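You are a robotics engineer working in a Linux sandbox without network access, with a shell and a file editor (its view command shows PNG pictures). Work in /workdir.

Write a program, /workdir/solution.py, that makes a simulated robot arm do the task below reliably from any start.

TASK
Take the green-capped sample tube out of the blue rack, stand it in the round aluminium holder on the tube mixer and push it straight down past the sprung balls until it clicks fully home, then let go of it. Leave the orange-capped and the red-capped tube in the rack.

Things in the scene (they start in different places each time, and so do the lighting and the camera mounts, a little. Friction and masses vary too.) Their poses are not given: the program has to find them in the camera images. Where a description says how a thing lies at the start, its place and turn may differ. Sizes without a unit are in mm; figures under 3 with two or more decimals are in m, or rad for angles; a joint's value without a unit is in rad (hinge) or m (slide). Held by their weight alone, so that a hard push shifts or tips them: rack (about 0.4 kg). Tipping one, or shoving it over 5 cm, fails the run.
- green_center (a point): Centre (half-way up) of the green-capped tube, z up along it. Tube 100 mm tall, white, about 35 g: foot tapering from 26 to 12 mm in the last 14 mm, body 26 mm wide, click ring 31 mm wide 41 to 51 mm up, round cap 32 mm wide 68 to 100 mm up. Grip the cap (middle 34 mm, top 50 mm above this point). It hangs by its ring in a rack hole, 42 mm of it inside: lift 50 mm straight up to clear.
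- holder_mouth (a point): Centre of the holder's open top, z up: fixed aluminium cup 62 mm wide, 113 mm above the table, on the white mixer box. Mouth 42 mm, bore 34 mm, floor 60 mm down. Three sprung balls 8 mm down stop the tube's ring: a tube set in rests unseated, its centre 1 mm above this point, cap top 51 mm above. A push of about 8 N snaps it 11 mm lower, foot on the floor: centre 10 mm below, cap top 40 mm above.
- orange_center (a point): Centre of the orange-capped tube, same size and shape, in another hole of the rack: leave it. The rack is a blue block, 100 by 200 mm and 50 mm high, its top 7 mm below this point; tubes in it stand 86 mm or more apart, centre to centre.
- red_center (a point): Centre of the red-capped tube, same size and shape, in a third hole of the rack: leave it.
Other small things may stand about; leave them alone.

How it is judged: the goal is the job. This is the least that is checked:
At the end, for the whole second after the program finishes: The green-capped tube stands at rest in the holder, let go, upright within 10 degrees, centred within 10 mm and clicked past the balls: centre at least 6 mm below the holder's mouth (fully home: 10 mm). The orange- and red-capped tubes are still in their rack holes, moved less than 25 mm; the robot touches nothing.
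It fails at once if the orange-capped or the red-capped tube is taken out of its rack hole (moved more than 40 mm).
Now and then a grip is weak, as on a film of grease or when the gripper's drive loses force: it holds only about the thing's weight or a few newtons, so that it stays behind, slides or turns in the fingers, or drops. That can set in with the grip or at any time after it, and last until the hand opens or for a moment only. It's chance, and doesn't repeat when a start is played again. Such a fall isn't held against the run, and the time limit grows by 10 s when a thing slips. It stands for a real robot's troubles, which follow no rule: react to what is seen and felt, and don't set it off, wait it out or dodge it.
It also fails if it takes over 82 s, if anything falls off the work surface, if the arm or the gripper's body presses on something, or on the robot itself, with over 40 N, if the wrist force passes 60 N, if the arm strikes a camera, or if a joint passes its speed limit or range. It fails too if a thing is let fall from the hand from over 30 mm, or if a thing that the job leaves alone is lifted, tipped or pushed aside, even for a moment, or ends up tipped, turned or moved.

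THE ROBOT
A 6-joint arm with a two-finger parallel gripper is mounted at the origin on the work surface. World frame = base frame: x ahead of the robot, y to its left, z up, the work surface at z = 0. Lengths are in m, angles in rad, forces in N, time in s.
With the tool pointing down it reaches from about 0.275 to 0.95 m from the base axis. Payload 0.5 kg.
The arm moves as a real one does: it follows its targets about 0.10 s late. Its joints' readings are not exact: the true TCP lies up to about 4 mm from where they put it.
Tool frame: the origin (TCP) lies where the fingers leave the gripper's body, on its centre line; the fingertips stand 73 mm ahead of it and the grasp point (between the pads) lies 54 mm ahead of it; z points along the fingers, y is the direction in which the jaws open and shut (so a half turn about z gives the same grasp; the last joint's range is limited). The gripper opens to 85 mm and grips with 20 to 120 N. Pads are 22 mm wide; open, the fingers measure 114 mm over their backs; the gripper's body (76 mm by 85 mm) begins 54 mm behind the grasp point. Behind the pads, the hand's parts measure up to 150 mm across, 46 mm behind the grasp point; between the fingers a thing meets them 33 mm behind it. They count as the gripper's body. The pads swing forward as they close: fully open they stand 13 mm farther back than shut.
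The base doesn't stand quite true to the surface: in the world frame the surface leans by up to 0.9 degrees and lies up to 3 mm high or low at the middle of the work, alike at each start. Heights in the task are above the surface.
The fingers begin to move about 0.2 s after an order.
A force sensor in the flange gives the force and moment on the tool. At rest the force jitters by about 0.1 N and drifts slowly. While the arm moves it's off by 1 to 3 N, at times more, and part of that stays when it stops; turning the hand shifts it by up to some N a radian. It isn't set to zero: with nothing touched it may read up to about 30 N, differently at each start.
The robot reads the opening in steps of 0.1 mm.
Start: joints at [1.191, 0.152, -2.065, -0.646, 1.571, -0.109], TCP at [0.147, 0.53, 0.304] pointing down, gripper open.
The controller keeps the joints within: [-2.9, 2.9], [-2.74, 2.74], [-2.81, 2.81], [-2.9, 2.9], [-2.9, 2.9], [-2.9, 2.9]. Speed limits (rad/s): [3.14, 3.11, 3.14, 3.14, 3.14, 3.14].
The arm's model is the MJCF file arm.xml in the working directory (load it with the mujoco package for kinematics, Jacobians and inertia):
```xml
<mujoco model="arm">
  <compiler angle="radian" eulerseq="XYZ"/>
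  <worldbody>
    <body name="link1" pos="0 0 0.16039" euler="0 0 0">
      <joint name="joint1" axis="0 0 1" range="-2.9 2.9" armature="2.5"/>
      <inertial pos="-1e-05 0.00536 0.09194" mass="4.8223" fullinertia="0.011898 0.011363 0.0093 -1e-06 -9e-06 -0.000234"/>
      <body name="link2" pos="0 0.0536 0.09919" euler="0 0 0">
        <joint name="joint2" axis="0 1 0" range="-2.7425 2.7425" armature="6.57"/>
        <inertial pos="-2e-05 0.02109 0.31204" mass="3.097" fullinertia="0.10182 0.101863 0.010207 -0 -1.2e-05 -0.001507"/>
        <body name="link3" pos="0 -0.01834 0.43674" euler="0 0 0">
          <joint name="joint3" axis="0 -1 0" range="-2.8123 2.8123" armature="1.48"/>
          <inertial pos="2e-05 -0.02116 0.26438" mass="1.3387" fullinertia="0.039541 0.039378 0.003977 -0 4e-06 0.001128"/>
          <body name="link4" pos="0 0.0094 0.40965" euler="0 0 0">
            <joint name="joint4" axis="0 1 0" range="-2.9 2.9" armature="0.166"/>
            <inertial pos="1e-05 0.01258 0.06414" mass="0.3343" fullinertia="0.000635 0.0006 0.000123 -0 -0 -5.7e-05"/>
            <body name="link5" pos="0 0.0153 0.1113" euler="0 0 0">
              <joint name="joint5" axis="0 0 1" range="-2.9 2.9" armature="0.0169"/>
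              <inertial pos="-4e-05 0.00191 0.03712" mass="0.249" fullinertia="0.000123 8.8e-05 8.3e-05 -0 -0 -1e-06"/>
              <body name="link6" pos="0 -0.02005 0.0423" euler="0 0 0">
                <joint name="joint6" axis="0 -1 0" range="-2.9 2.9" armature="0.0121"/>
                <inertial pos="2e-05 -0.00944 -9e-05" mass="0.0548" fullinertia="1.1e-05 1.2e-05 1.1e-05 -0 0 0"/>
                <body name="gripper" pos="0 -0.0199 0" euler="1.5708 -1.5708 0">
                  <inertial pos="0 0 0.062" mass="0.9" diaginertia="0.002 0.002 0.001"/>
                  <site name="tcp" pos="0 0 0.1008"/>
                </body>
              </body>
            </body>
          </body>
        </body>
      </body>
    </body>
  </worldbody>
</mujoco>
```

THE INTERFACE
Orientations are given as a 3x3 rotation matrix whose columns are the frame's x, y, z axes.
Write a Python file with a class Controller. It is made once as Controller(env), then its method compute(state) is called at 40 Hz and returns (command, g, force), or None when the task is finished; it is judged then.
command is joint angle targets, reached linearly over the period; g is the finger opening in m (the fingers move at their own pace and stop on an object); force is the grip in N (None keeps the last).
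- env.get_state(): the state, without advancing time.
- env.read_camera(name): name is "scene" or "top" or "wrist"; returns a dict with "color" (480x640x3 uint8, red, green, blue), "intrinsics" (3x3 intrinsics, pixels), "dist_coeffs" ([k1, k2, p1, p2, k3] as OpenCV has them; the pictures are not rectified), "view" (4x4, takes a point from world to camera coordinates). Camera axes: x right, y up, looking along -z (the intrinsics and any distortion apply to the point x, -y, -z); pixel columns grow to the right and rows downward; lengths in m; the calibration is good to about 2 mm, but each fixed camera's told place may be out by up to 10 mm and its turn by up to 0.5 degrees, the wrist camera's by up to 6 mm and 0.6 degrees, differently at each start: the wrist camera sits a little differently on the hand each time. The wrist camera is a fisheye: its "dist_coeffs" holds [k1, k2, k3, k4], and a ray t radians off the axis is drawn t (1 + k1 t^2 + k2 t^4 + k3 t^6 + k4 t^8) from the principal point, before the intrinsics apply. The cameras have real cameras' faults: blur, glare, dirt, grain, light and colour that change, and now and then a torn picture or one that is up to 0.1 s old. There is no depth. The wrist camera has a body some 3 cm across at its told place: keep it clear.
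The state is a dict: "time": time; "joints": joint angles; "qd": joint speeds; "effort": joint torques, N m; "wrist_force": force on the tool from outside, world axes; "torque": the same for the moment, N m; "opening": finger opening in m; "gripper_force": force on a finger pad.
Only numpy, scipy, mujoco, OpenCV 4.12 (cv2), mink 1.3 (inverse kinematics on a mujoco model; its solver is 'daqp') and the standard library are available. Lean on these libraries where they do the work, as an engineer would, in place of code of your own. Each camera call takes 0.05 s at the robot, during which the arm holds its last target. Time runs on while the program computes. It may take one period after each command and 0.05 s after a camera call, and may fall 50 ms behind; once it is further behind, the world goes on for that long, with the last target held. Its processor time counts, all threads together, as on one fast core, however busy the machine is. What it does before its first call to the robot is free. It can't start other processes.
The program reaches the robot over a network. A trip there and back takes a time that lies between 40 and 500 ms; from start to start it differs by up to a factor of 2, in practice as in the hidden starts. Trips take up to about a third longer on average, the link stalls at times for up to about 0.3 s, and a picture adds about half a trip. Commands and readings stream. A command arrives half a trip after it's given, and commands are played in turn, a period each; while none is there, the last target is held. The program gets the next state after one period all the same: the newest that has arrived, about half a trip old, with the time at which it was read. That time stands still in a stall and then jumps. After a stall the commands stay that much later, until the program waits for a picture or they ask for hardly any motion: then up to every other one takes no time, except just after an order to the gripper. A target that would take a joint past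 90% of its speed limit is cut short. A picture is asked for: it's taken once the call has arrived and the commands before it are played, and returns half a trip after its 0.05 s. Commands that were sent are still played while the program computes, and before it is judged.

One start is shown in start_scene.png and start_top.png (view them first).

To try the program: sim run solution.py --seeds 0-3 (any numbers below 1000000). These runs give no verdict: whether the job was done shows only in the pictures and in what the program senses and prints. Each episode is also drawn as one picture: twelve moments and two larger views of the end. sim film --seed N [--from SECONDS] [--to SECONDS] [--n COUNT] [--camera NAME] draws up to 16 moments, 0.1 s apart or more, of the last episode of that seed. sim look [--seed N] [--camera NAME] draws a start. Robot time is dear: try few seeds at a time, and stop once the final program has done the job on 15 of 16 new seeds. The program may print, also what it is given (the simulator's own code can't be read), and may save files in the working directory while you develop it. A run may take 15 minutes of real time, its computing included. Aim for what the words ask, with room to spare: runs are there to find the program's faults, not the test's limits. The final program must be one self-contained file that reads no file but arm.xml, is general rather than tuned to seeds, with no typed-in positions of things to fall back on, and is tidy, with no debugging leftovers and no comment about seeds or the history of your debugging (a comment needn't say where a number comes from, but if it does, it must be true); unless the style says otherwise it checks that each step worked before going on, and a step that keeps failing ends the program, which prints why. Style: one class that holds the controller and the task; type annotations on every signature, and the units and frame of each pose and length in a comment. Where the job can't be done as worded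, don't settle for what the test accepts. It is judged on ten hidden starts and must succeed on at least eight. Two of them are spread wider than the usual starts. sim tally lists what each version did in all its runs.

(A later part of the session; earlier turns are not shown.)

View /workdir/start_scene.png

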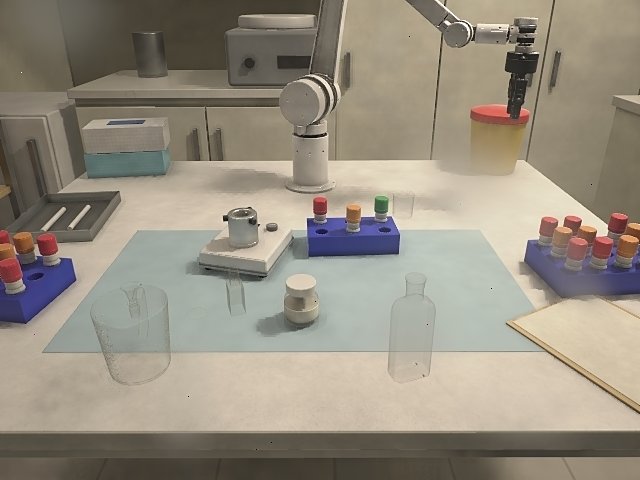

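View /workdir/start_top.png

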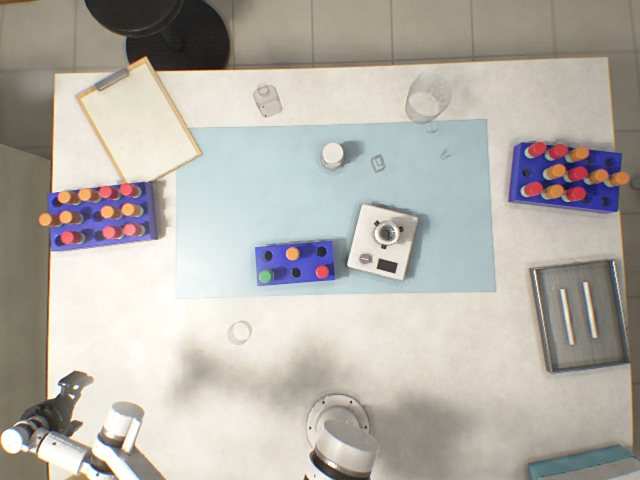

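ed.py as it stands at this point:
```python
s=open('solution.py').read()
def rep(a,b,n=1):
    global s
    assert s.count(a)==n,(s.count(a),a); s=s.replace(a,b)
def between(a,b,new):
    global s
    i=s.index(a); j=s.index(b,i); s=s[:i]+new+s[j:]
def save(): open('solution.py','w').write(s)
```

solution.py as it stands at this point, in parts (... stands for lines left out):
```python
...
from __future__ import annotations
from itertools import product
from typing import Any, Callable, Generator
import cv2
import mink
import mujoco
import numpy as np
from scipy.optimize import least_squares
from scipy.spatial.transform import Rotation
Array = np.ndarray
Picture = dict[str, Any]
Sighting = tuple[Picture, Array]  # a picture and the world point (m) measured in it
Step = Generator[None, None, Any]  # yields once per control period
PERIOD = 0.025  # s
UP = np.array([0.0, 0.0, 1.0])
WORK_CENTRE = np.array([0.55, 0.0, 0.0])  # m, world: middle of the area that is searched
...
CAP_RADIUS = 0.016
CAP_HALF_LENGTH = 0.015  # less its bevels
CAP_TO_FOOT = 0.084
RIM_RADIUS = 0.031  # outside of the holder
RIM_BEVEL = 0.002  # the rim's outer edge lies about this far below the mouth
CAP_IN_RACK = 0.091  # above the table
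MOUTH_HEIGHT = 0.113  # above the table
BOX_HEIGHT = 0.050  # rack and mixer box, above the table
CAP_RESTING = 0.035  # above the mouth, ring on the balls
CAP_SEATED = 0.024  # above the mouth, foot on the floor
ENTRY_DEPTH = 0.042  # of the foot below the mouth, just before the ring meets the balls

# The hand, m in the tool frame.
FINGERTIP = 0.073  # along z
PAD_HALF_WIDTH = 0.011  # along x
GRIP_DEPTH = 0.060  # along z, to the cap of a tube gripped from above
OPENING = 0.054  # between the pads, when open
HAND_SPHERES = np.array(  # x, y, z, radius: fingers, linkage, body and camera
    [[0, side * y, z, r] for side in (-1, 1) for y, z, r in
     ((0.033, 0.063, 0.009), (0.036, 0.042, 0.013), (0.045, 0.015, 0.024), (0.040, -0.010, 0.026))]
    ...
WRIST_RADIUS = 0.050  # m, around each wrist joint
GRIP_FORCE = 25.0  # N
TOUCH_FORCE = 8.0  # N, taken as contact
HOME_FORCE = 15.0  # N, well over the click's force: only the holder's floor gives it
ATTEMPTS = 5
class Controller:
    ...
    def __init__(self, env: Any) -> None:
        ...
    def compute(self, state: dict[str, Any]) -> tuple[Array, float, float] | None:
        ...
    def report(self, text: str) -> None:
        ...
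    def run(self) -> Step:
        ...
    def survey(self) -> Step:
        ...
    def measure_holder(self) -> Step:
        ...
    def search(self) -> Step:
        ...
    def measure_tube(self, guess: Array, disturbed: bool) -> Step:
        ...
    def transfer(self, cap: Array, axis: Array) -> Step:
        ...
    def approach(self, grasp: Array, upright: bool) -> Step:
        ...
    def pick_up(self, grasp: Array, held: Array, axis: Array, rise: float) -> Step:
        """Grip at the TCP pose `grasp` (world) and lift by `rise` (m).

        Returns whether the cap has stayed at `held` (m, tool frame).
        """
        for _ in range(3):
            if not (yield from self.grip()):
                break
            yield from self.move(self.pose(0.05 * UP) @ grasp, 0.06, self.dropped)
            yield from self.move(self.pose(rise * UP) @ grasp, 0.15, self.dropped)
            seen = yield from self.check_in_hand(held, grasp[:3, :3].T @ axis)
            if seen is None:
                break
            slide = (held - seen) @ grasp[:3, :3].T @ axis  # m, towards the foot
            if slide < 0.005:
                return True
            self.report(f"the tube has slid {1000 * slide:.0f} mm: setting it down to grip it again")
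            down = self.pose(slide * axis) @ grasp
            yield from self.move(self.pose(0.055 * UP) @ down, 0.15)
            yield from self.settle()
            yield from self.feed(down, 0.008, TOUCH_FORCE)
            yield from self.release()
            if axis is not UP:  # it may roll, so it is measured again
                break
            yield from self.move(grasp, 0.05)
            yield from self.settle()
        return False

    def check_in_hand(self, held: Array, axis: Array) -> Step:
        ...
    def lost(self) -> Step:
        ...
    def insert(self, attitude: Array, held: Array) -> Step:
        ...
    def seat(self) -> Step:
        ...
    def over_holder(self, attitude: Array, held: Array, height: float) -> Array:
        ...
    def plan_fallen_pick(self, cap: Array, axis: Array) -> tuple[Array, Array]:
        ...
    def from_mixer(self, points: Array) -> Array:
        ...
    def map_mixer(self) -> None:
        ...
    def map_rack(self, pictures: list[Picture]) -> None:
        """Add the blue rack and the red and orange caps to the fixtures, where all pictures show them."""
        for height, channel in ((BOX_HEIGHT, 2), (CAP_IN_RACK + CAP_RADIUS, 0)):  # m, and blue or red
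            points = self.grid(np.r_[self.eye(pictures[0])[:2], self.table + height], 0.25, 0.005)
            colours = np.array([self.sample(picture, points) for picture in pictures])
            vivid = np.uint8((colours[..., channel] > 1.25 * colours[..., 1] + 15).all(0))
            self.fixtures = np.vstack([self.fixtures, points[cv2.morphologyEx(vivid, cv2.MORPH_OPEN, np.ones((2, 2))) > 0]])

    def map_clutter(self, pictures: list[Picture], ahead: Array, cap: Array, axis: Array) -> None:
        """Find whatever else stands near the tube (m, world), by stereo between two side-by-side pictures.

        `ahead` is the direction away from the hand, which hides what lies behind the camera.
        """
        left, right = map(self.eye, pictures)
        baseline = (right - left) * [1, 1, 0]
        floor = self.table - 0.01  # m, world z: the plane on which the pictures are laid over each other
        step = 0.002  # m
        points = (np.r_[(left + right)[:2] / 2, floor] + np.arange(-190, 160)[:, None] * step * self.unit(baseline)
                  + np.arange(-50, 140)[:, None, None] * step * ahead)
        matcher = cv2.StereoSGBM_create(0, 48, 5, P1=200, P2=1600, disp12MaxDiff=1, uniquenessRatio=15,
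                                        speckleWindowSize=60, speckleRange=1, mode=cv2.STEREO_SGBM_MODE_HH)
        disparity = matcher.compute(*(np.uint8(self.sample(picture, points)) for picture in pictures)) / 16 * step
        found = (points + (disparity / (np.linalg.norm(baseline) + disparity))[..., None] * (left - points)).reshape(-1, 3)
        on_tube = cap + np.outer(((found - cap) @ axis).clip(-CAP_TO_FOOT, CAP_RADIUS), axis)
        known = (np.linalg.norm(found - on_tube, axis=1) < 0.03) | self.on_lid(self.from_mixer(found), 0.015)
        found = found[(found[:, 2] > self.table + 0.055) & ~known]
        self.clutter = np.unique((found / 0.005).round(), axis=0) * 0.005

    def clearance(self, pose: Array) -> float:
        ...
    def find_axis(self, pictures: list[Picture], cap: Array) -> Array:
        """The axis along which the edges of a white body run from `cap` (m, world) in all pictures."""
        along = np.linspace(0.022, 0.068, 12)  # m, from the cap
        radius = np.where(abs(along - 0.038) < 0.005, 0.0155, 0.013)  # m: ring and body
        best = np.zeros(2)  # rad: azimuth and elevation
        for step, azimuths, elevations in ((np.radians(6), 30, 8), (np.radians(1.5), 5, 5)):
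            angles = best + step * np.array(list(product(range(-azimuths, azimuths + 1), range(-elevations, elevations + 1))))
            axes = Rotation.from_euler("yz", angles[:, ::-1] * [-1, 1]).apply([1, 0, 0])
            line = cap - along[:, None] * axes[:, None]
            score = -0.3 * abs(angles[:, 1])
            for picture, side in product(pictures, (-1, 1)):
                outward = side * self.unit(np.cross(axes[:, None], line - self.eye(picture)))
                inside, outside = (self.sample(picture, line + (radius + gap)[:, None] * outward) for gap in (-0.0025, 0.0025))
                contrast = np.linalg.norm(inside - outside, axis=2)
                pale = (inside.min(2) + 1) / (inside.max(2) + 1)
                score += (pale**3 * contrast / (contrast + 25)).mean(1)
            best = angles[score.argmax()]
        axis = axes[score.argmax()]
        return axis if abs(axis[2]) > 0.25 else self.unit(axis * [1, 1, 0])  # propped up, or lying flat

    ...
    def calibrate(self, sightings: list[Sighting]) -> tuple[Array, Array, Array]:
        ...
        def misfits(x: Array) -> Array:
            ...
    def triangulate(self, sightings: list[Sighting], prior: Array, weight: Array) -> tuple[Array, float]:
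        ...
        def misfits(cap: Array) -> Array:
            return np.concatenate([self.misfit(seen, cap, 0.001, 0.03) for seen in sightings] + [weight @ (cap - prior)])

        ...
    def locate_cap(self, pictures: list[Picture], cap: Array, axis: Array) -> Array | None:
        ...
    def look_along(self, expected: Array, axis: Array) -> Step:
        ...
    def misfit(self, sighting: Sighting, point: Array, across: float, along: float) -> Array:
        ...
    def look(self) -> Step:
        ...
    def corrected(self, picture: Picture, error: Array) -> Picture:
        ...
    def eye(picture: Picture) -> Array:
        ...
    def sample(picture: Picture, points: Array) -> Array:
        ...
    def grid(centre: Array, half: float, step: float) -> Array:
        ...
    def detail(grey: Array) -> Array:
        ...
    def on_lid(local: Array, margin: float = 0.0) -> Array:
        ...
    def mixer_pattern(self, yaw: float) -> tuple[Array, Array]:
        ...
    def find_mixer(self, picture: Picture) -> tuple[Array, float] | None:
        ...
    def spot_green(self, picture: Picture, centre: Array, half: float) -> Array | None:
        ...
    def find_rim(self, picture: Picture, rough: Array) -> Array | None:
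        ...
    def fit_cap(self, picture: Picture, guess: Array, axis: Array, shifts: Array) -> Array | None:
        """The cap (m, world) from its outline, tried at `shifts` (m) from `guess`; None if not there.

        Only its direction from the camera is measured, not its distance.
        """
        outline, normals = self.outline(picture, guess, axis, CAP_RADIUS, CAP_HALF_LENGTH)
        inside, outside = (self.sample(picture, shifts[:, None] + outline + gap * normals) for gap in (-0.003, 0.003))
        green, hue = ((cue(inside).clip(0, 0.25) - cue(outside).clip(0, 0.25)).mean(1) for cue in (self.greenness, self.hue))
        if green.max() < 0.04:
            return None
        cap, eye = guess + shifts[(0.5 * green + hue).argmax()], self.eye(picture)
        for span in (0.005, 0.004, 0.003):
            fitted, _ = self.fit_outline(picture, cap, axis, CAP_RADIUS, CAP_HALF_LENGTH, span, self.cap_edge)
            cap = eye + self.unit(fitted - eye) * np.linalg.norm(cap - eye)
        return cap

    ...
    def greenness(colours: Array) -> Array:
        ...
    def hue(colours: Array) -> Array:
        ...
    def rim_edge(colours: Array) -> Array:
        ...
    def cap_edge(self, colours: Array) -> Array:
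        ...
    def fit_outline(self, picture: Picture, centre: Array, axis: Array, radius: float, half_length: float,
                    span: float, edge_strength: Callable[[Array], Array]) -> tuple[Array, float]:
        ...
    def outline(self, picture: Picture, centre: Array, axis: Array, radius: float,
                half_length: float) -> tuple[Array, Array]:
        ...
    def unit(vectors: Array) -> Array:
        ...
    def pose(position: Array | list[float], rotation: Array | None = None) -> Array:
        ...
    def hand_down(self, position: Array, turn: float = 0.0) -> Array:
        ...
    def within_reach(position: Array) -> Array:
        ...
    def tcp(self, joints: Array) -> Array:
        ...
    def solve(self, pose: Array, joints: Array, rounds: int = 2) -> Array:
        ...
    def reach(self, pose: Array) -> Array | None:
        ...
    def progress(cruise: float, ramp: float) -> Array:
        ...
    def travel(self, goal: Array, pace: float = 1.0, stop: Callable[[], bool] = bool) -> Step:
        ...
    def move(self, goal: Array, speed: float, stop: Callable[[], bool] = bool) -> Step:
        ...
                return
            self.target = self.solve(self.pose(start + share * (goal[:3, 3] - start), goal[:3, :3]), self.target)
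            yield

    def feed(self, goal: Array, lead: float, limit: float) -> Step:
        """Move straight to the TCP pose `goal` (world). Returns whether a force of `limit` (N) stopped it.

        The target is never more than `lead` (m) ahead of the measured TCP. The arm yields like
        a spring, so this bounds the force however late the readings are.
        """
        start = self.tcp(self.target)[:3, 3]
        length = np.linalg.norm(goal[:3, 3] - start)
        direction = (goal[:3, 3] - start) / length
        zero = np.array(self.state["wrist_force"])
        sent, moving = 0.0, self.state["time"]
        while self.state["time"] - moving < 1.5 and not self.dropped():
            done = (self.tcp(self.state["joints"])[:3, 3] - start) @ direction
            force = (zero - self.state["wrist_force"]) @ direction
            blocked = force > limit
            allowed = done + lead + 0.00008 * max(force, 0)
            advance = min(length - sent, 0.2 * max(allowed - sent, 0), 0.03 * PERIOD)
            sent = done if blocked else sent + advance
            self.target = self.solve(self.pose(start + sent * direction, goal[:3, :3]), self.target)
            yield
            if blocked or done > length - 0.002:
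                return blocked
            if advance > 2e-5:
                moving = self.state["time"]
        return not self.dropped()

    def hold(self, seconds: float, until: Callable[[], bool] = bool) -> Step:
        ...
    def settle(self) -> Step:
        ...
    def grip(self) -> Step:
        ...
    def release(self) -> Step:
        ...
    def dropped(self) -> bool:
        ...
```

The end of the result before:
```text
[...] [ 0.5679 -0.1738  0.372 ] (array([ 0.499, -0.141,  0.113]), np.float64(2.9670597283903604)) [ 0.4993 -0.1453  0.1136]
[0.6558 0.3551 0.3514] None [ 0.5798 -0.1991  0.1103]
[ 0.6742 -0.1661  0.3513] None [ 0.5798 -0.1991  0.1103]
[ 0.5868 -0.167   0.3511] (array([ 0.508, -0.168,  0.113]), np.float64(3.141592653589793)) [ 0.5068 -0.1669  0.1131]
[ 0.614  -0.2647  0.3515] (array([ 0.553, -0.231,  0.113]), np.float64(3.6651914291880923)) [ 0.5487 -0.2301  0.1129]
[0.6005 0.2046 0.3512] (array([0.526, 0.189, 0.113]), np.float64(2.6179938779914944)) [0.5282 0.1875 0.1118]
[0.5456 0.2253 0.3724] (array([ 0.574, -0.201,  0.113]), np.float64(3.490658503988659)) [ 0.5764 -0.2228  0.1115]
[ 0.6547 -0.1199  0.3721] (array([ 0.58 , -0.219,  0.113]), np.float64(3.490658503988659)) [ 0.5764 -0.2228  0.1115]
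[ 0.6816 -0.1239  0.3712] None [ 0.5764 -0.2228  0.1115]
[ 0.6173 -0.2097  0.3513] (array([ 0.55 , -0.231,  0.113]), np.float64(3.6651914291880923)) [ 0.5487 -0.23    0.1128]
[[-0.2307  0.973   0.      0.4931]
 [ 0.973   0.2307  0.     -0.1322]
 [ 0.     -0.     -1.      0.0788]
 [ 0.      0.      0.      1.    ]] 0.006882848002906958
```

```bash
cd /workdir; python - <<'E'
from ed import *
rep("if slide < 0.005:","if slide < 0.006:")
rep('''            self.fixtures = np.vstack([self.fixtures, points[cv2.morphologyEx(vivid, cv2.MORPH_OPEN, np.ones((2, 2))) > 0]])
''','''            vivid = cv2.morphologyEx(vivid, cv2.MORPH_OPEN, np.ones((2, 2)))
            self.fixtures = np.vstack([self.fixtures, points[vivid > 0]])
''')
rep('''        found = (points + (disparity / (np.linalg.norm(baseline) + disparity))[..., None] * (left - points)).reshape(-1, 3)
''','''        share = disparity / (np.linalg.norm(baseline) + disparity)  # of the way from the plane to the camera
        found = (points + share[..., None] * (left - points)).reshape(-1, 3)
''')
rep('''            angles = best + step * np.array(list(product(range(-azimuths, azimuths + 1), range(-elevations, elevations + 1))))
''','''            angles = best + step * np.mgrid[-azimuths:azimuths + 1, -elevations:elevations + 1].reshape(2, -1).T
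''')
rep('''                inside, outside = (self.sample(picture, line + (radius + gap)[:, None] * outward) for gap in (-0.0025, 0.0025))
''','''                inside, outside = (self.sample(picture, line + (radius + gap)[:, None] * outward)
                                   for gap in (-0.0025, 0.0025))
''')
rep('''            return np.concatenate([self.misfit(seen, cap, 0.001, 0.03) for seen in sightings] + [weight @ (cap - prior)])
''','''            views = [self.misfit(sighting, cap, 0.001, 0.03) for sighting in sightings]
            return np.concatenate([*views, weight @ (cap - prior)])
''')
rep('''.mean(1) for cue in (self.greenness, self.hue))''','''.mean(1)
                      for cue in (self.greenness, self.hue))''')
rep('''        The target is never more than `lead` (m) ahead of the measured TCP. The arm yields like
        a spring, so this bounds the force however late the readings are.
''','''        The target is at most `lead` (m) ahead of the measured TCP, a little more under load. The arm
        yields like a spring, so this bounds the force however late the readings are. A stall counts
        as being stopped.
''')
rep("        sent, moving = 0.0, self.state[\"time\"]\n","        sent, moving = 0.0, self.state[\"time\"]  # m along the way, and s: when the target last advanced\n")
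rep("            allowed = done + lead + 0.00008 * max(force, 0)\n","            allowed = done + lead + 0.00008 * max(force, 0)  # m\n")
rep("FINGERTIP = 0.073  # along z","FINGERTIP = 0.073  # along z, fingers shut")
save()
E
awk 'length>120{print FILENAME": "FNR": "length}' solution.py; sed -n 420,830p solution.py; cat solution.py wrap.txt drop.txt > devdrop.py; sim run devdrop.py --seeds 49
```

```text
        centres = np.vstack([HAND_SPHERES[:, :3] @ pose[:3, :3].T + pose[:3, 3], wrist])
        radii = np.r_[HAND_SPHERES[:, 3], [WRIST_RADIUS] * 3]
        gaps = centres[:, None] - np.vstack([self.fixtures, self.clutter])
        gaps[..., 2] = gaps[..., 2].clip(0)
        nearest = np.minimum(np.linalg.norm(gaps, axis=2).min(1), centres[:, 2] - self.table)
        return float((nearest - radii).min())

    def find_axis(self, pictures: list[Picture], cap: Array) -> Array:
        """The axis along which the edges of a white body run from `cap` (m, world) in all pictures."""
        along = np.linspace(0.022, 0.068, 12)  # m, from the cap
        radius = np.where(abs(along - 0.038) < 0.005, 0.0155, 0.013)  # m: ring and body
        best = np.zeros(2)  # rad: azimuth and elevation
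        for step, azimuths, elevations in ((np.radians(6), 30, 8), (np.radians(1.5), 5, 5)):
            angles = best + step * np.mgrid[-azimuths:azimuths + 1, -elevations:elevations + 1].reshape(2, -1).T
            axes = Rotation.from_euler("yz", angles[:, ::-1] * [-1, 1]).apply([1, 0, 0])
            line = cap - along[:, None] * axes[:, None]
            score = -0.3 * abs(angles[:, 1])
            for picture, side in product(pictures, (-1, 1)):
                outward = side * self.unit(np.cross(axes[:, None], line - self.eye(picture)))
                inside, outside = (self.sample(picture, line + (radius + gap)[:, None] * outward)
                                   for gap in (-0.0025, 0.0025))
                contrast = np.linalg.norm(inside - outside, axis=2)
                pale = (inside.min(2) + 1) / (inside.max(2) + 1)
                score += (pale**3 * contrast / (contrast + 25)).mean(1)
            best = angles[score.argmax()]
        axis = axes[score.argmax()]
        return axis if abs(axis[2]) > 0.25 else self.unit(axis * [1, 1, 0])  # propped up, or lying flat

    # ---------------------------------------------------------------- estimation

    def calibrate(self, sightings: list[Sighting]) -> tuple[Array, Array, Array]:
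        """The mouth (m, world), the wrist camera's error and each view's misfit in sigmas."""
        def misfits(x: Array) -> Array:
            mouth, error = x[:3], x[3:]
            views = []
            for picture, rim in sightings:
                told = np.linalg.inv(picture["view"]) @ self.corrected(picture, error)["view"] @ np.r_[mouth, 1]
                views.append(self.misfit((picture, rim), told[:3], 0.0005, 0.003))
            return np.concatenate([*views, error[:3] / 0.003, error[3:] / 0.005, [(mouth[2] - MOUTH_HEIGHT) / 0.004]])

        fit = least_squares(misfits, np.r_[self.mouth, np.zeros(6)])
        return fit.x[:3], fit.x[3:], np.linalg.norm(fit.fun[:4 * len(sightings)].reshape(-1, 4), axis=1)

    def triangulate(self, sightings: list[Sighting], prior: Array, weight: Array) -> tuple[Array, float]:
        """The cap (m, world) that suits the sightings and a prior, and the worst misfit in sigmas.

        `weight` (3x3, 1/m) turns an offset from the point `prior` into sigmas.
        """
        def misfits(cap: Array) -> Array:
            views = [self.misfit(sighting, cap, 0.001, 0.03) for sighting in sightings]
            return np.concatenate([*views, weight @ (cap - prior)])

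        fit = least_squares(misfits, prior)
        return fit.x, float(abs(fit.fun).max())

    def locate_cap(self, pictures: list[Picture], cap: Array, axis: Array) -> Array | None:
        """Refine `cap` (m, world) from its outline in each picture; None if they disagree."""
        shifts = self.grid(np.zeros(3), 0.012, 0.002).reshape(-1, 3)
        for _ in range(2):
            sightings = [(picture, self.fit_cap(picture, cap, axis, shifts)) for picture in pictures]
            if any(seen is None for _, seen in sightings):
                return None
            cap, misfit = self.triangulate(sightings, cap, np.zeros((3, 3)))
        return cap if misfit < 3 else None

    def look_along(self, expected: Array, axis: Array) -> Step:
        """Returns the cap (m, world), which may be off `expected` along `axis`; None if not seen."""
        weight = (np.eye(3) - 0.95 * np.outer(axis, axis)) / 0.001
        for _ in range(2):
            picture = yield from self.look()
            seen = self.fit_cap(picture, expected, axis, np.outer(np.arange(-0.03, 0.03, 0.002), axis))
            if seen is not None:
                cap, misfit = self.triangulate([(picture, seen)], expected, weight)
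                if misfit < 4:
                    return cap
        return None

    def misfit(self, sighting: Sighting, point: Array, across: float, along: float) -> Array:
        """Offset of `point` (m, world) from a sighting, in sigmas (m) across and along its ray."""
        picture, seen = sighting
        ray = self.unit(seen - self.eye(picture))
        depth = (point - seen) @ ray
        return np.r_[(point - seen - depth * ray) / across, depth / along]

    # ---------------------------------------------------------------- vision

    def look(self) -> Step:
        """Let the arm come to rest. Returns a wrist picture with the corrected camera pose."""
        yield from self.hold(0.5)
        picture = self.env.read_camera("wrist")
        self.state = self.env.get_state()
        return self.corrected(picture, self.camera_error)

    def corrected(self, picture: Picture, error: Array) -> Picture:
        """The picture with its camera moved by `error` (m and rad, in the camera's frame)."""
        shift = self.pose(error[:3], Rotation.from_rotvec(error[3:]).as_matrix())
        return {**picture, "view": np.linalg.inv(shift) @ picture["view"]}

    @staticmethod
    def eye(picture: Picture) -> Array:
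        """The camera's place (m, world)."""
        return np.linalg.inv(picture["view"])[:3, 3]

    @staticmethod
    def sample(picture: Picture, points: Array) -> Array:
        """The colours at a 2-D array of points (m, world)."""
        view = picture["view"]
        local = (points @ view[:3, :3].T + view[:3, 3]) * [1, -1, -1]
        lens = np.asarray(picture["dist_coeffs"], float)
        project = cv2.fisheye.projectPoints if len(lens) == 4 else cv2.projectPoints
        pixels = project(local.reshape(1, -1, 3), np.zeros(3), np.zeros(3), picture["intrinsics"], lens)[0]
        pixels = np.float32(pixels.reshape(*points.shape[:2], 2))
        return np.float32(cv2.remap(picture["color"], pixels, None, cv2.INTER_CUBIC, borderMode=cv2.BORDER_REPLICATE))

    @staticmethod
    def grid(centre: Array, half: float, step: float) -> Array:
        """A level square of points about `centre`, `half` to each side and `step` apart (m)."""
        ticks = np.arange(-round(half / step), round(half / step) + 1) * step
        x, y = np.meshgrid(ticks, ticks, indexing="ij")
        return centre + np.dstack([x, y, np.zeros_like(x)])

    @staticmethod
    def detail(grey: Array) -> Array:
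        return grey - cv2.GaussianBlur(grey, None, 6)

    @staticmethod
    def on_lid(local: Array, margin: float = 0.0) -> Array:
        """Whether points x + iy (m, mixer's frame) are within `margin` (m) of the mixer box."""
        return (abs(local.real - 0.020) < 0.080 + margin) & (abs(local.imag) < 0.070 + margin)

    def mixer_pattern(self, yaw: float) -> tuple[Array, Array]:
        """How the holder and the box, turned by `yaw` (rad), look from above, at 3 mm a pixel."""
        local = self.grid(np.zeros(3), 0.121, 0.001) @ [1, 1j, 0] * np.exp(-1j * yaw)  # m, mixer's frame
        r = abs(local)
        plungers = (r > RIM_RADIUS) & (r < 0.043) & (np.cos(3 * np.angle(local)) > 0.88)
        holder = 0.5 * ((r > 0.020) & (r < RIM_RADIUS)) - 0.7 * (r < 0.017) - 1.2 * plungers
        display = (abs(local.real - 0.076) < 0.014) & (abs(local.imag - 0.024) < 0.025)
        knob = abs(local - (0.076 - 0.035j)) < 0.014
        box = 0.3 * self.on_lid(local) - 1.0 * display - 0.6 * knob
        holder, box = (self.detail(cv2.resize(np.float32(layer), (81, 81), interpolation=cv2.INTER_AREA))
                       for layer in (holder, box))
        return holder[24:-24, 24:-24], box

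    def find_mixer(self, picture: Picture) -> tuple[Array, float] | None:
        """The holder's mouth (m, world) and the mixer's yaw (rad), roughly; None if not seen."""
        points = self.grid(WORK_CENTRE, 0.57, 0.003)[40:-40]
        upper, lower = (self.detail(self.sample(picture, points + z * UP).mean(2)) for z in (MOUTH_HEIGHT, BOX_HEIGHT))
        holders = [cv2.matchTemplate(upper[24:-24, 24:-24], holder, cv2.TM_CCOEFF_NORMED)
                   for holder, _ in self.mixer_patterns[:12]]  # the holder repeats every 120 degrees
        scores = np.array([holders[k % 12] + cv2.matchTemplate(lower, box, cv2.TM_CCOEFF_NORMED)
                           for k, (_, box) in enumerate(self.mixer_patterns)]) / 2
        if scores.max() < 0.43:
            return None
        k, i, j = np.unravel_index(scores.argmax(), scores.shape)
        return points[i + 40, j + 40] + MOUTH_HEIGHT * UP, np.radians(10.0 * k)

    def spot_green(self, picture: Picture, centre: Array, half: float) -> Array | None:
        """The greenest point (m, world) of the level square about `centre`; None if none is green."""
        step = 0.003 if half > 0.15 else 0.0015  # m
        points = self.grid(centre, half, step)
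        score = cv2.GaussianBlur(self.greenness(self.sample(picture, points)), None, 0.007 / step)
        return points[np.unravel_index(score.argmax(), score.shape)] if score.max() > 0.18 else None

    def find_rim(self, picture: Picture, rough: Array) -> Array | None:
        """The centre of the holder's rim near `rough` (m, world); None if it is not clear."""
        points = self.grid(rough, 0.09, 0.001)
        grey = cv2.GaussianBlur(self.sample(picture, points).mean(2), None, 0.8)
        slope = np.dstack(np.gradient(grey))
        slope /= np.sqrt((slope**2).sum(2, keepdims=True) + 100)
        offsets = self.grid(np.zeros(3), 0.042, 0.001)[..., :2]
        r = np.linalg.norm(offsets, axis=2, keepdims=True) + 1e-9
        band = abs(r[..., 0] - 0.036) < 0.004  # three black plungers stand out from the rim here
        plungers = band & (np.cos(3 * (np.angle(offsets @ [1, 1j]) - self.mixer_yaw)) > 0.85)
        darkness = cv2.matchTemplate(np.log(grey + 10), np.float32(band / band.sum() - plungers / plungers.sum()),
                                     cv2.TM_CCORR)
        matches = []
        for scale in np.arange(0.9, 1.11, 0.025):  # both edges of the rim get brighter outwards
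            edges = (np.exp(-0.5 * ((r - RIM_RADIUS * scale) / 0.0008) ** 2)
                     + 0.7 * np.exp(-0.5 * ((r - 0.021 * scale) / 0.0012) ** 2))
            scores = cv2.matchTemplate(slope, np.float32(edges / edges.sum() * offsets / r), cv2.TM_CCORR)
            _, score, _, (j, i) = cv2.minMaxLoc(scores + 0.3 * np.minimum(darkness, 0.6))
            matches.append((score, scale, i + 42, j + 42))
        score, scale, i, j = max(matches)
        eye = self.eye(picture)
        centre = eye + (points[i, j] - eye) / scale
        for span in (0.003, 0.002):
            centre, share = self.fit_outline(picture, centre, UP, RIM_RADIUS, 0.0, span, self.rim_edge)
        return centre + RIM_BEVEL * UP if score > 0.42 and share > 0.4 else None

    def fit_cap(self, picture: Picture, guess: Array, axis: Array, shifts: Array) -> Array | None:
        """The cap (m, world) from its outline, tried at `shifts` (m) from `guess`; None if not there.

        Only its direction from the camera is measured, not its distance.
        """
        outline, normals = self.outline(picture, guess, axis, CAP_RADIUS, CAP_HALF_LENGTH)
        inside, outside = (self.sample(picture, shifts[:, None] + outline + gap * normals) for gap in (-0.003, 0.003))
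        green, hue = ((cue(inside).clip(0, 0.25) - cue(outside).clip(0, 0.25)).mean(1)
                      for cue in (self.greenness, self.hue))
        if green.max() < 0.04:
            return None
        cap, eye = guess + shifts[(0.5 * green + hue).argmax()], self.eye(picture)
        for span in (0.005, 0.004, 0.003):
            fitted, _ = self.fit_outline(picture, cap, axis, CAP_RADIUS, CAP_HALF_LENGTH, span, self.cap_edge)
            cap = eye + self.unit(fitted - eye) * np.linalg.norm(cap - eye)
        return cap

    @staticmethod
    def greenness(colours: Array) -> Array:
        """About 0.3 on the cap, in light or shade, and under 0.1 on everything else."""
        red, green, blue = cv2.split(colours)
        return (green - np.maximum(red, 0.8 * blue + 0.2 * red)) / (green + 25)

    @staticmethod
    def hue(colours: Array) -> Array:
        """Green against red: less telling than greenness, but the rack's blue does not bleed into it."""
        red, green, _ = cv2.split(colours)
        return (green - red) / (green + red + 60)

    @staticmethod
    def rim_edge(colours: Array) -> Array:
        """Edge strength along outward scan lines: from the rim's dark border to the white box."""
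        return np.gradient(colours[..., 1], axis=1)

    def cap_edge(self, colours: Array) -> Array:
        """Edge strength along outward scan lines: green ends, placed by the sharper brightness."""
        hue = cv2.GaussianBlur(np.minimum(self.hue(colours), 0.3), (0, 1), 3.0)
        return -100 * np.gradient(hue, axis=1) * (abs(np.gradient(colours[..., 1], axis=1)) + 1)

    def fit_outline(self, picture: Picture, centre: Array, axis: Array, radius: float, half_length: float,
                    span: float, edge_strength: Callable[[Array], Array]) -> tuple[Array, float]:
        """Move a cylinder (m, world) onto the edges within `span` (m) of its outline.

        Returns its centre and the share of its outline that then lies on an edge.
        """
        outline, normals = self.outline(picture, centre, axis, radius, half_length)
        steps = np.arange(-span, span, 0.0002)
        colours = self.sample(picture, outline[:, None] + steps[:, None] * normals[:, None])
        strength = edge_strength(cv2.GaussianBlur(colours, (0, 1), 2.0))
        best = strength.argmax(1)
        clear = (strength.max(1) > 0.6) & (best > 1) & (best < len(steps) - 2)
        fit = least_squares(lambda shift: np.r_[normals[clear] @ shift - steps[best[clear]], shift / 30] / 0.0005,
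                            np.zeros(3), loss="cauchy", x_scale=0.001)
        return centre + fit.x, (abs(fit.fun[:-3]) < 1.5).sum() / len(outline)

    def outline(self, picture: Picture, centre: Array, axis: Array, radius: float,
                half_length: float) -> tuple[Array, Array]:
        """Points (m, world) on a cylinder's outline in the picture, and their outward normals."""
        sight = centre - self.eye(picture)
        ray = self.unit(sight)
        angles = np.linspace(0, 2 * np.pi, 72, endpoint=False)
        normals = outward = Rotation.from_rotvec(np.outer(angles, ray)).apply(self.unit(np.cross(ray, [1, 0, 0])))
        for _ in range(3):  # planes through the camera that touch the cylinder
            lean = normals @ axis
            edge = np.outer(np.sign(lean) * half_length, axis) + radius * self.unit(normals - np.outer(lean, axis))
            normals = self.unit(outward - np.outer((edge * outward).sum(1) / ((sight + edge) @ ray), ray))
        return centre + edge, normals

    # ---------------------------------------------------------------- kinematics

    @staticmethod
    def unit(vectors: Array) -> Array:
        return vectors / np.linalg.norm(vectors, axis=-1, keepdims=True)

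    @staticmethod
    def pose(position: Array | list[float], rotation: Array | None = None) -> Array:
        """A 4x4 pose from a position (m) and a rotation matrix."""
        pose = np.eye(4)
        pose[:3, 3] = position
        if rotation is not None:
            pose[:3, :3] = rotation
        return pose

    def hand_down(self, position: Array, turn: float = 0.0) -> Array:
        """TCP pose (world) pointing down; the camera is on the side away from the base, plus `turn`."""
        yaw = np.arctan2(position[1], position[0]) + turn
        return self.pose(position, Rotation.from_euler("xz", [np.pi, yaw]).as_matrix())

    @staticmethod
    def within_reach(position: Array) -> Array:
        """`position` (m, world), moved outwards if it is too near the base for the TCP."""
        return np.r_[position[:2] * max(1, 0.34 / np.linalg.norm(position[:2])), position[2]]

    def tcp(self, joints: Array) -> Array:
        """The TCP's pose (world) at `joints` (rad)."""
        self.arm.update(joints)
        return self.arm.get_transform_frame_to_world("tcp", "site").as_matrix()

    def solve(self, pose: Array, joints: Array, rounds: int = 2) -> Array:
        """Joints (rad) near `joints` for the TCP pose `pose` (world)."""
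        self.arm.update(joints)
        self.tcp_task.set_target(mink.SE3.from_matrix(pose))
        for _ in range(rounds):
            step = mink.solve_ik(self.arm, [self.tcp_task], 1.0, "daqp", 1e-8, limits=[])
            self.arm.integrate_inplace(step / max(1.0, abs(step).max() / 0.4), 1.0)
            if abs(step).max() < 1e-4:
                break
        return self.arm.q

    def reach(self, pose: Array) -> Array | None:
        """Joints (rad) for the TCP pose `pose` (world) in the start's posture; None if there are none."""
        seed = self.start_joints.copy()
        seed[0] = np.arctan2(pose[1, 3], pose[0, 3])
        offset = self.tcp(seed)[:3, :3].T @ pose[:3, :3]
        twist = np.arctan2(offset[1, 0] - offset[0, 1], offset[0, 0] + offset[1, 1])
        seed[5] += twist
        joints = self.solve(pose, seed, 25)
        joints[5] = (joints[5] + np.pi) % (2 * np.pi) - np.pi
        in_range = (abs(joints) < self.model.jnt_range[:, 1] - 0.05).all() and np.sin(joints[4]) > 0.25
        return joints if abs(self.tcp(joints) - pose).max() < 1e-3 and in_range else None

    # ---------------------------------------------------------------- motion

    @staticmethod
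    def progress(cruise: float, ramp: float) -> Array:
        """The share of a move done after each period, for times (s) at full speed and to reach it."""
        rate = np.convolve(np.ones(int(cruise / PERIOD) + 1), np.hanning(int(ramp / PERIOD) + 2))
        return np.cumsum(rate) / rate.sum()

    def travel(self, goal: Array, pace: float = 1.0, stop: Callable[[], bool] = bool) -> Step:
        """Move through free space to the TCP pose `goal` (world), evenly in the joints."""
        start, end = self.target, self.reach(goal)
        if end is None:
            raise RuntimeError(f"the arm cannot reach {goal[:3, 3].round(3)} m")
        cruise = (abs(end - start) / [0.8, 0.7, 0.9, 1.3, 1.3, 2.0]).max()  # s, from speeds in rad/s
        for share in self.progress(cruise / pace, 0.4 / pace):
            if stop():
                return
            self.target = start + share * (end - start)
            yield

    def move(self, goal: Array, speed: float, stop: Callable[[], bool] = bool) -> Step:
        """Move straight to the TCP pose `goal` (world) at `speed` (m/s)."""
        start = self.tcp(self.target)[:3, 3]
        for share in self.progress(np.linalg.norm(goal[:3, 3] - start) / speed, 0.3):
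            if stop():
                return
            self.target = self.solve(self.pose(start + share * (goal[:3, 3] - start), goal[:3, :3]), self.target)
            yield

    def feed(self, goal: Array, lead: float, limit: float) -> Step:
        """Move straight to the TCP pose `goal` (world). Returns whether a force of `limit` (N) stopped it.

        The target is at most `lead` (m) ahead of the measured TCP, a little more under load. The arm
        yields like a spring, so this bounds the force however late the readings are. A stall counts
        as being stopped.
        """
        start = self.tcp(self.target)[:3, 3]
        length = np.linalg.norm(goal[:3, 3] - start)
        direction = (goal[:3, 3] - start) / length
        zero = np.array(self.state["wrist_force"])
        sent, moving = 0.0, self.state["time"]  # m along the way, and s: when the target last advanced
        while self.state["time"] - moving < 1.5 and not self.dropped():
            done = (self.tcp(self.state["joints"])[:3, 3] - start) @ direction
            force = (zero - self.state["wrist_force"]) @ direction
            blocked = force > limit
            allowed = done + lead + 0.00008 * max(force, 0)  # m
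            advance = min(length - sent, 0.2 * max(allowed - sent, 0), 0.03 * PERIOD)
            sent = done if blocked else sent + advance
            self.target = self.solve(self.pose(start + sent * direction, goal[:3, :3]), self.target)
            yield
            if blocked or done > length - 0.002:
                return blocked
            if advance > 2e-5:
                moving = self.state["time"]
        return not self.dropped()

    def hold(self, seconds: float, until: Callable[[], bool] = bool) -> Step:
        """Keep the targets for at most `seconds`. Returns whether `until` came true."""
        for _ in range(round(seconds / PERIOD)):
            if until():
                return True
            yield
        return False

    def settle(self) -> Step:
        """Wait until the TCP is within 1 mm of its target."""
        goal = self.tcp(self.target)[:3, 3]
        yield from self.hold(2.0, lambda: np.linalg.norm(self.tcp(self.state["joints"])[:3, 3] - goal) < 0.001)

    def grip(self) -> Step:
        """Close the fingers. Returns whether they hold the cap firmly, and opens them if not."""
        for _ in range(2):
            self.opening = 0.0
            yield from self.hold(2.2, lambda: self.dropped() or self.state["gripper_force"] > 0.7 * GRIP_FORCE)
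            width, force = self.state["opening"], self.state["gripper_force"]
            if abs(width - 2 * CAP_RADIUS) < 0.007 and force > 0.7 * GRIP_FORCE:
                return True
            self.report(f"poor grip: {1000 * width:.1f} mm, {force:.1f} N")
            yield from self.release()
        return False

    def release(self) -> Step:
        self.opening = OPENING
        if not (yield from self.hold(3.0, lambda: self.state["opening"] > OPENING - 0.004)):
            raise RuntimeError("the fingers do not open")

    def dropped(self) -> bool:
        """Whether the fingers have closed on nothing."""
        return self.state["opening"] < 0.022
seed 49: ran (64.11 s, 0.55 s of it while the program computed)
  peaks (forces smoothed over 0.04 s; joint_speed as a share of its limit): {'wrist_N': 22.75, 'joint_speed': 0.61}
  printed:
    [ 8.5 s] holder at [ 548.7 -230.1  112.9] mm
    [12.6 s] cap at [468.8  81.2  91.7] mm, axis [0. 0. 1.]
    forced drop at 0.28
    [19.5 s] the tube has slipped out of the hand
    [25.9 s] cap at [393.3 -87.3  15.5] mm, axis [-0.59 -0.77  0.26]
    [44.2 s] the foot has met the rim
    [61.1 s] pushed: floor felt, cap +2.0 mm from home
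    [62.5 s] done: the tube is home and let go
    d/r_512636_5440.pkl
seed 49 drawn, picture: /workdir/pics/film_25_49.png
1 run
```

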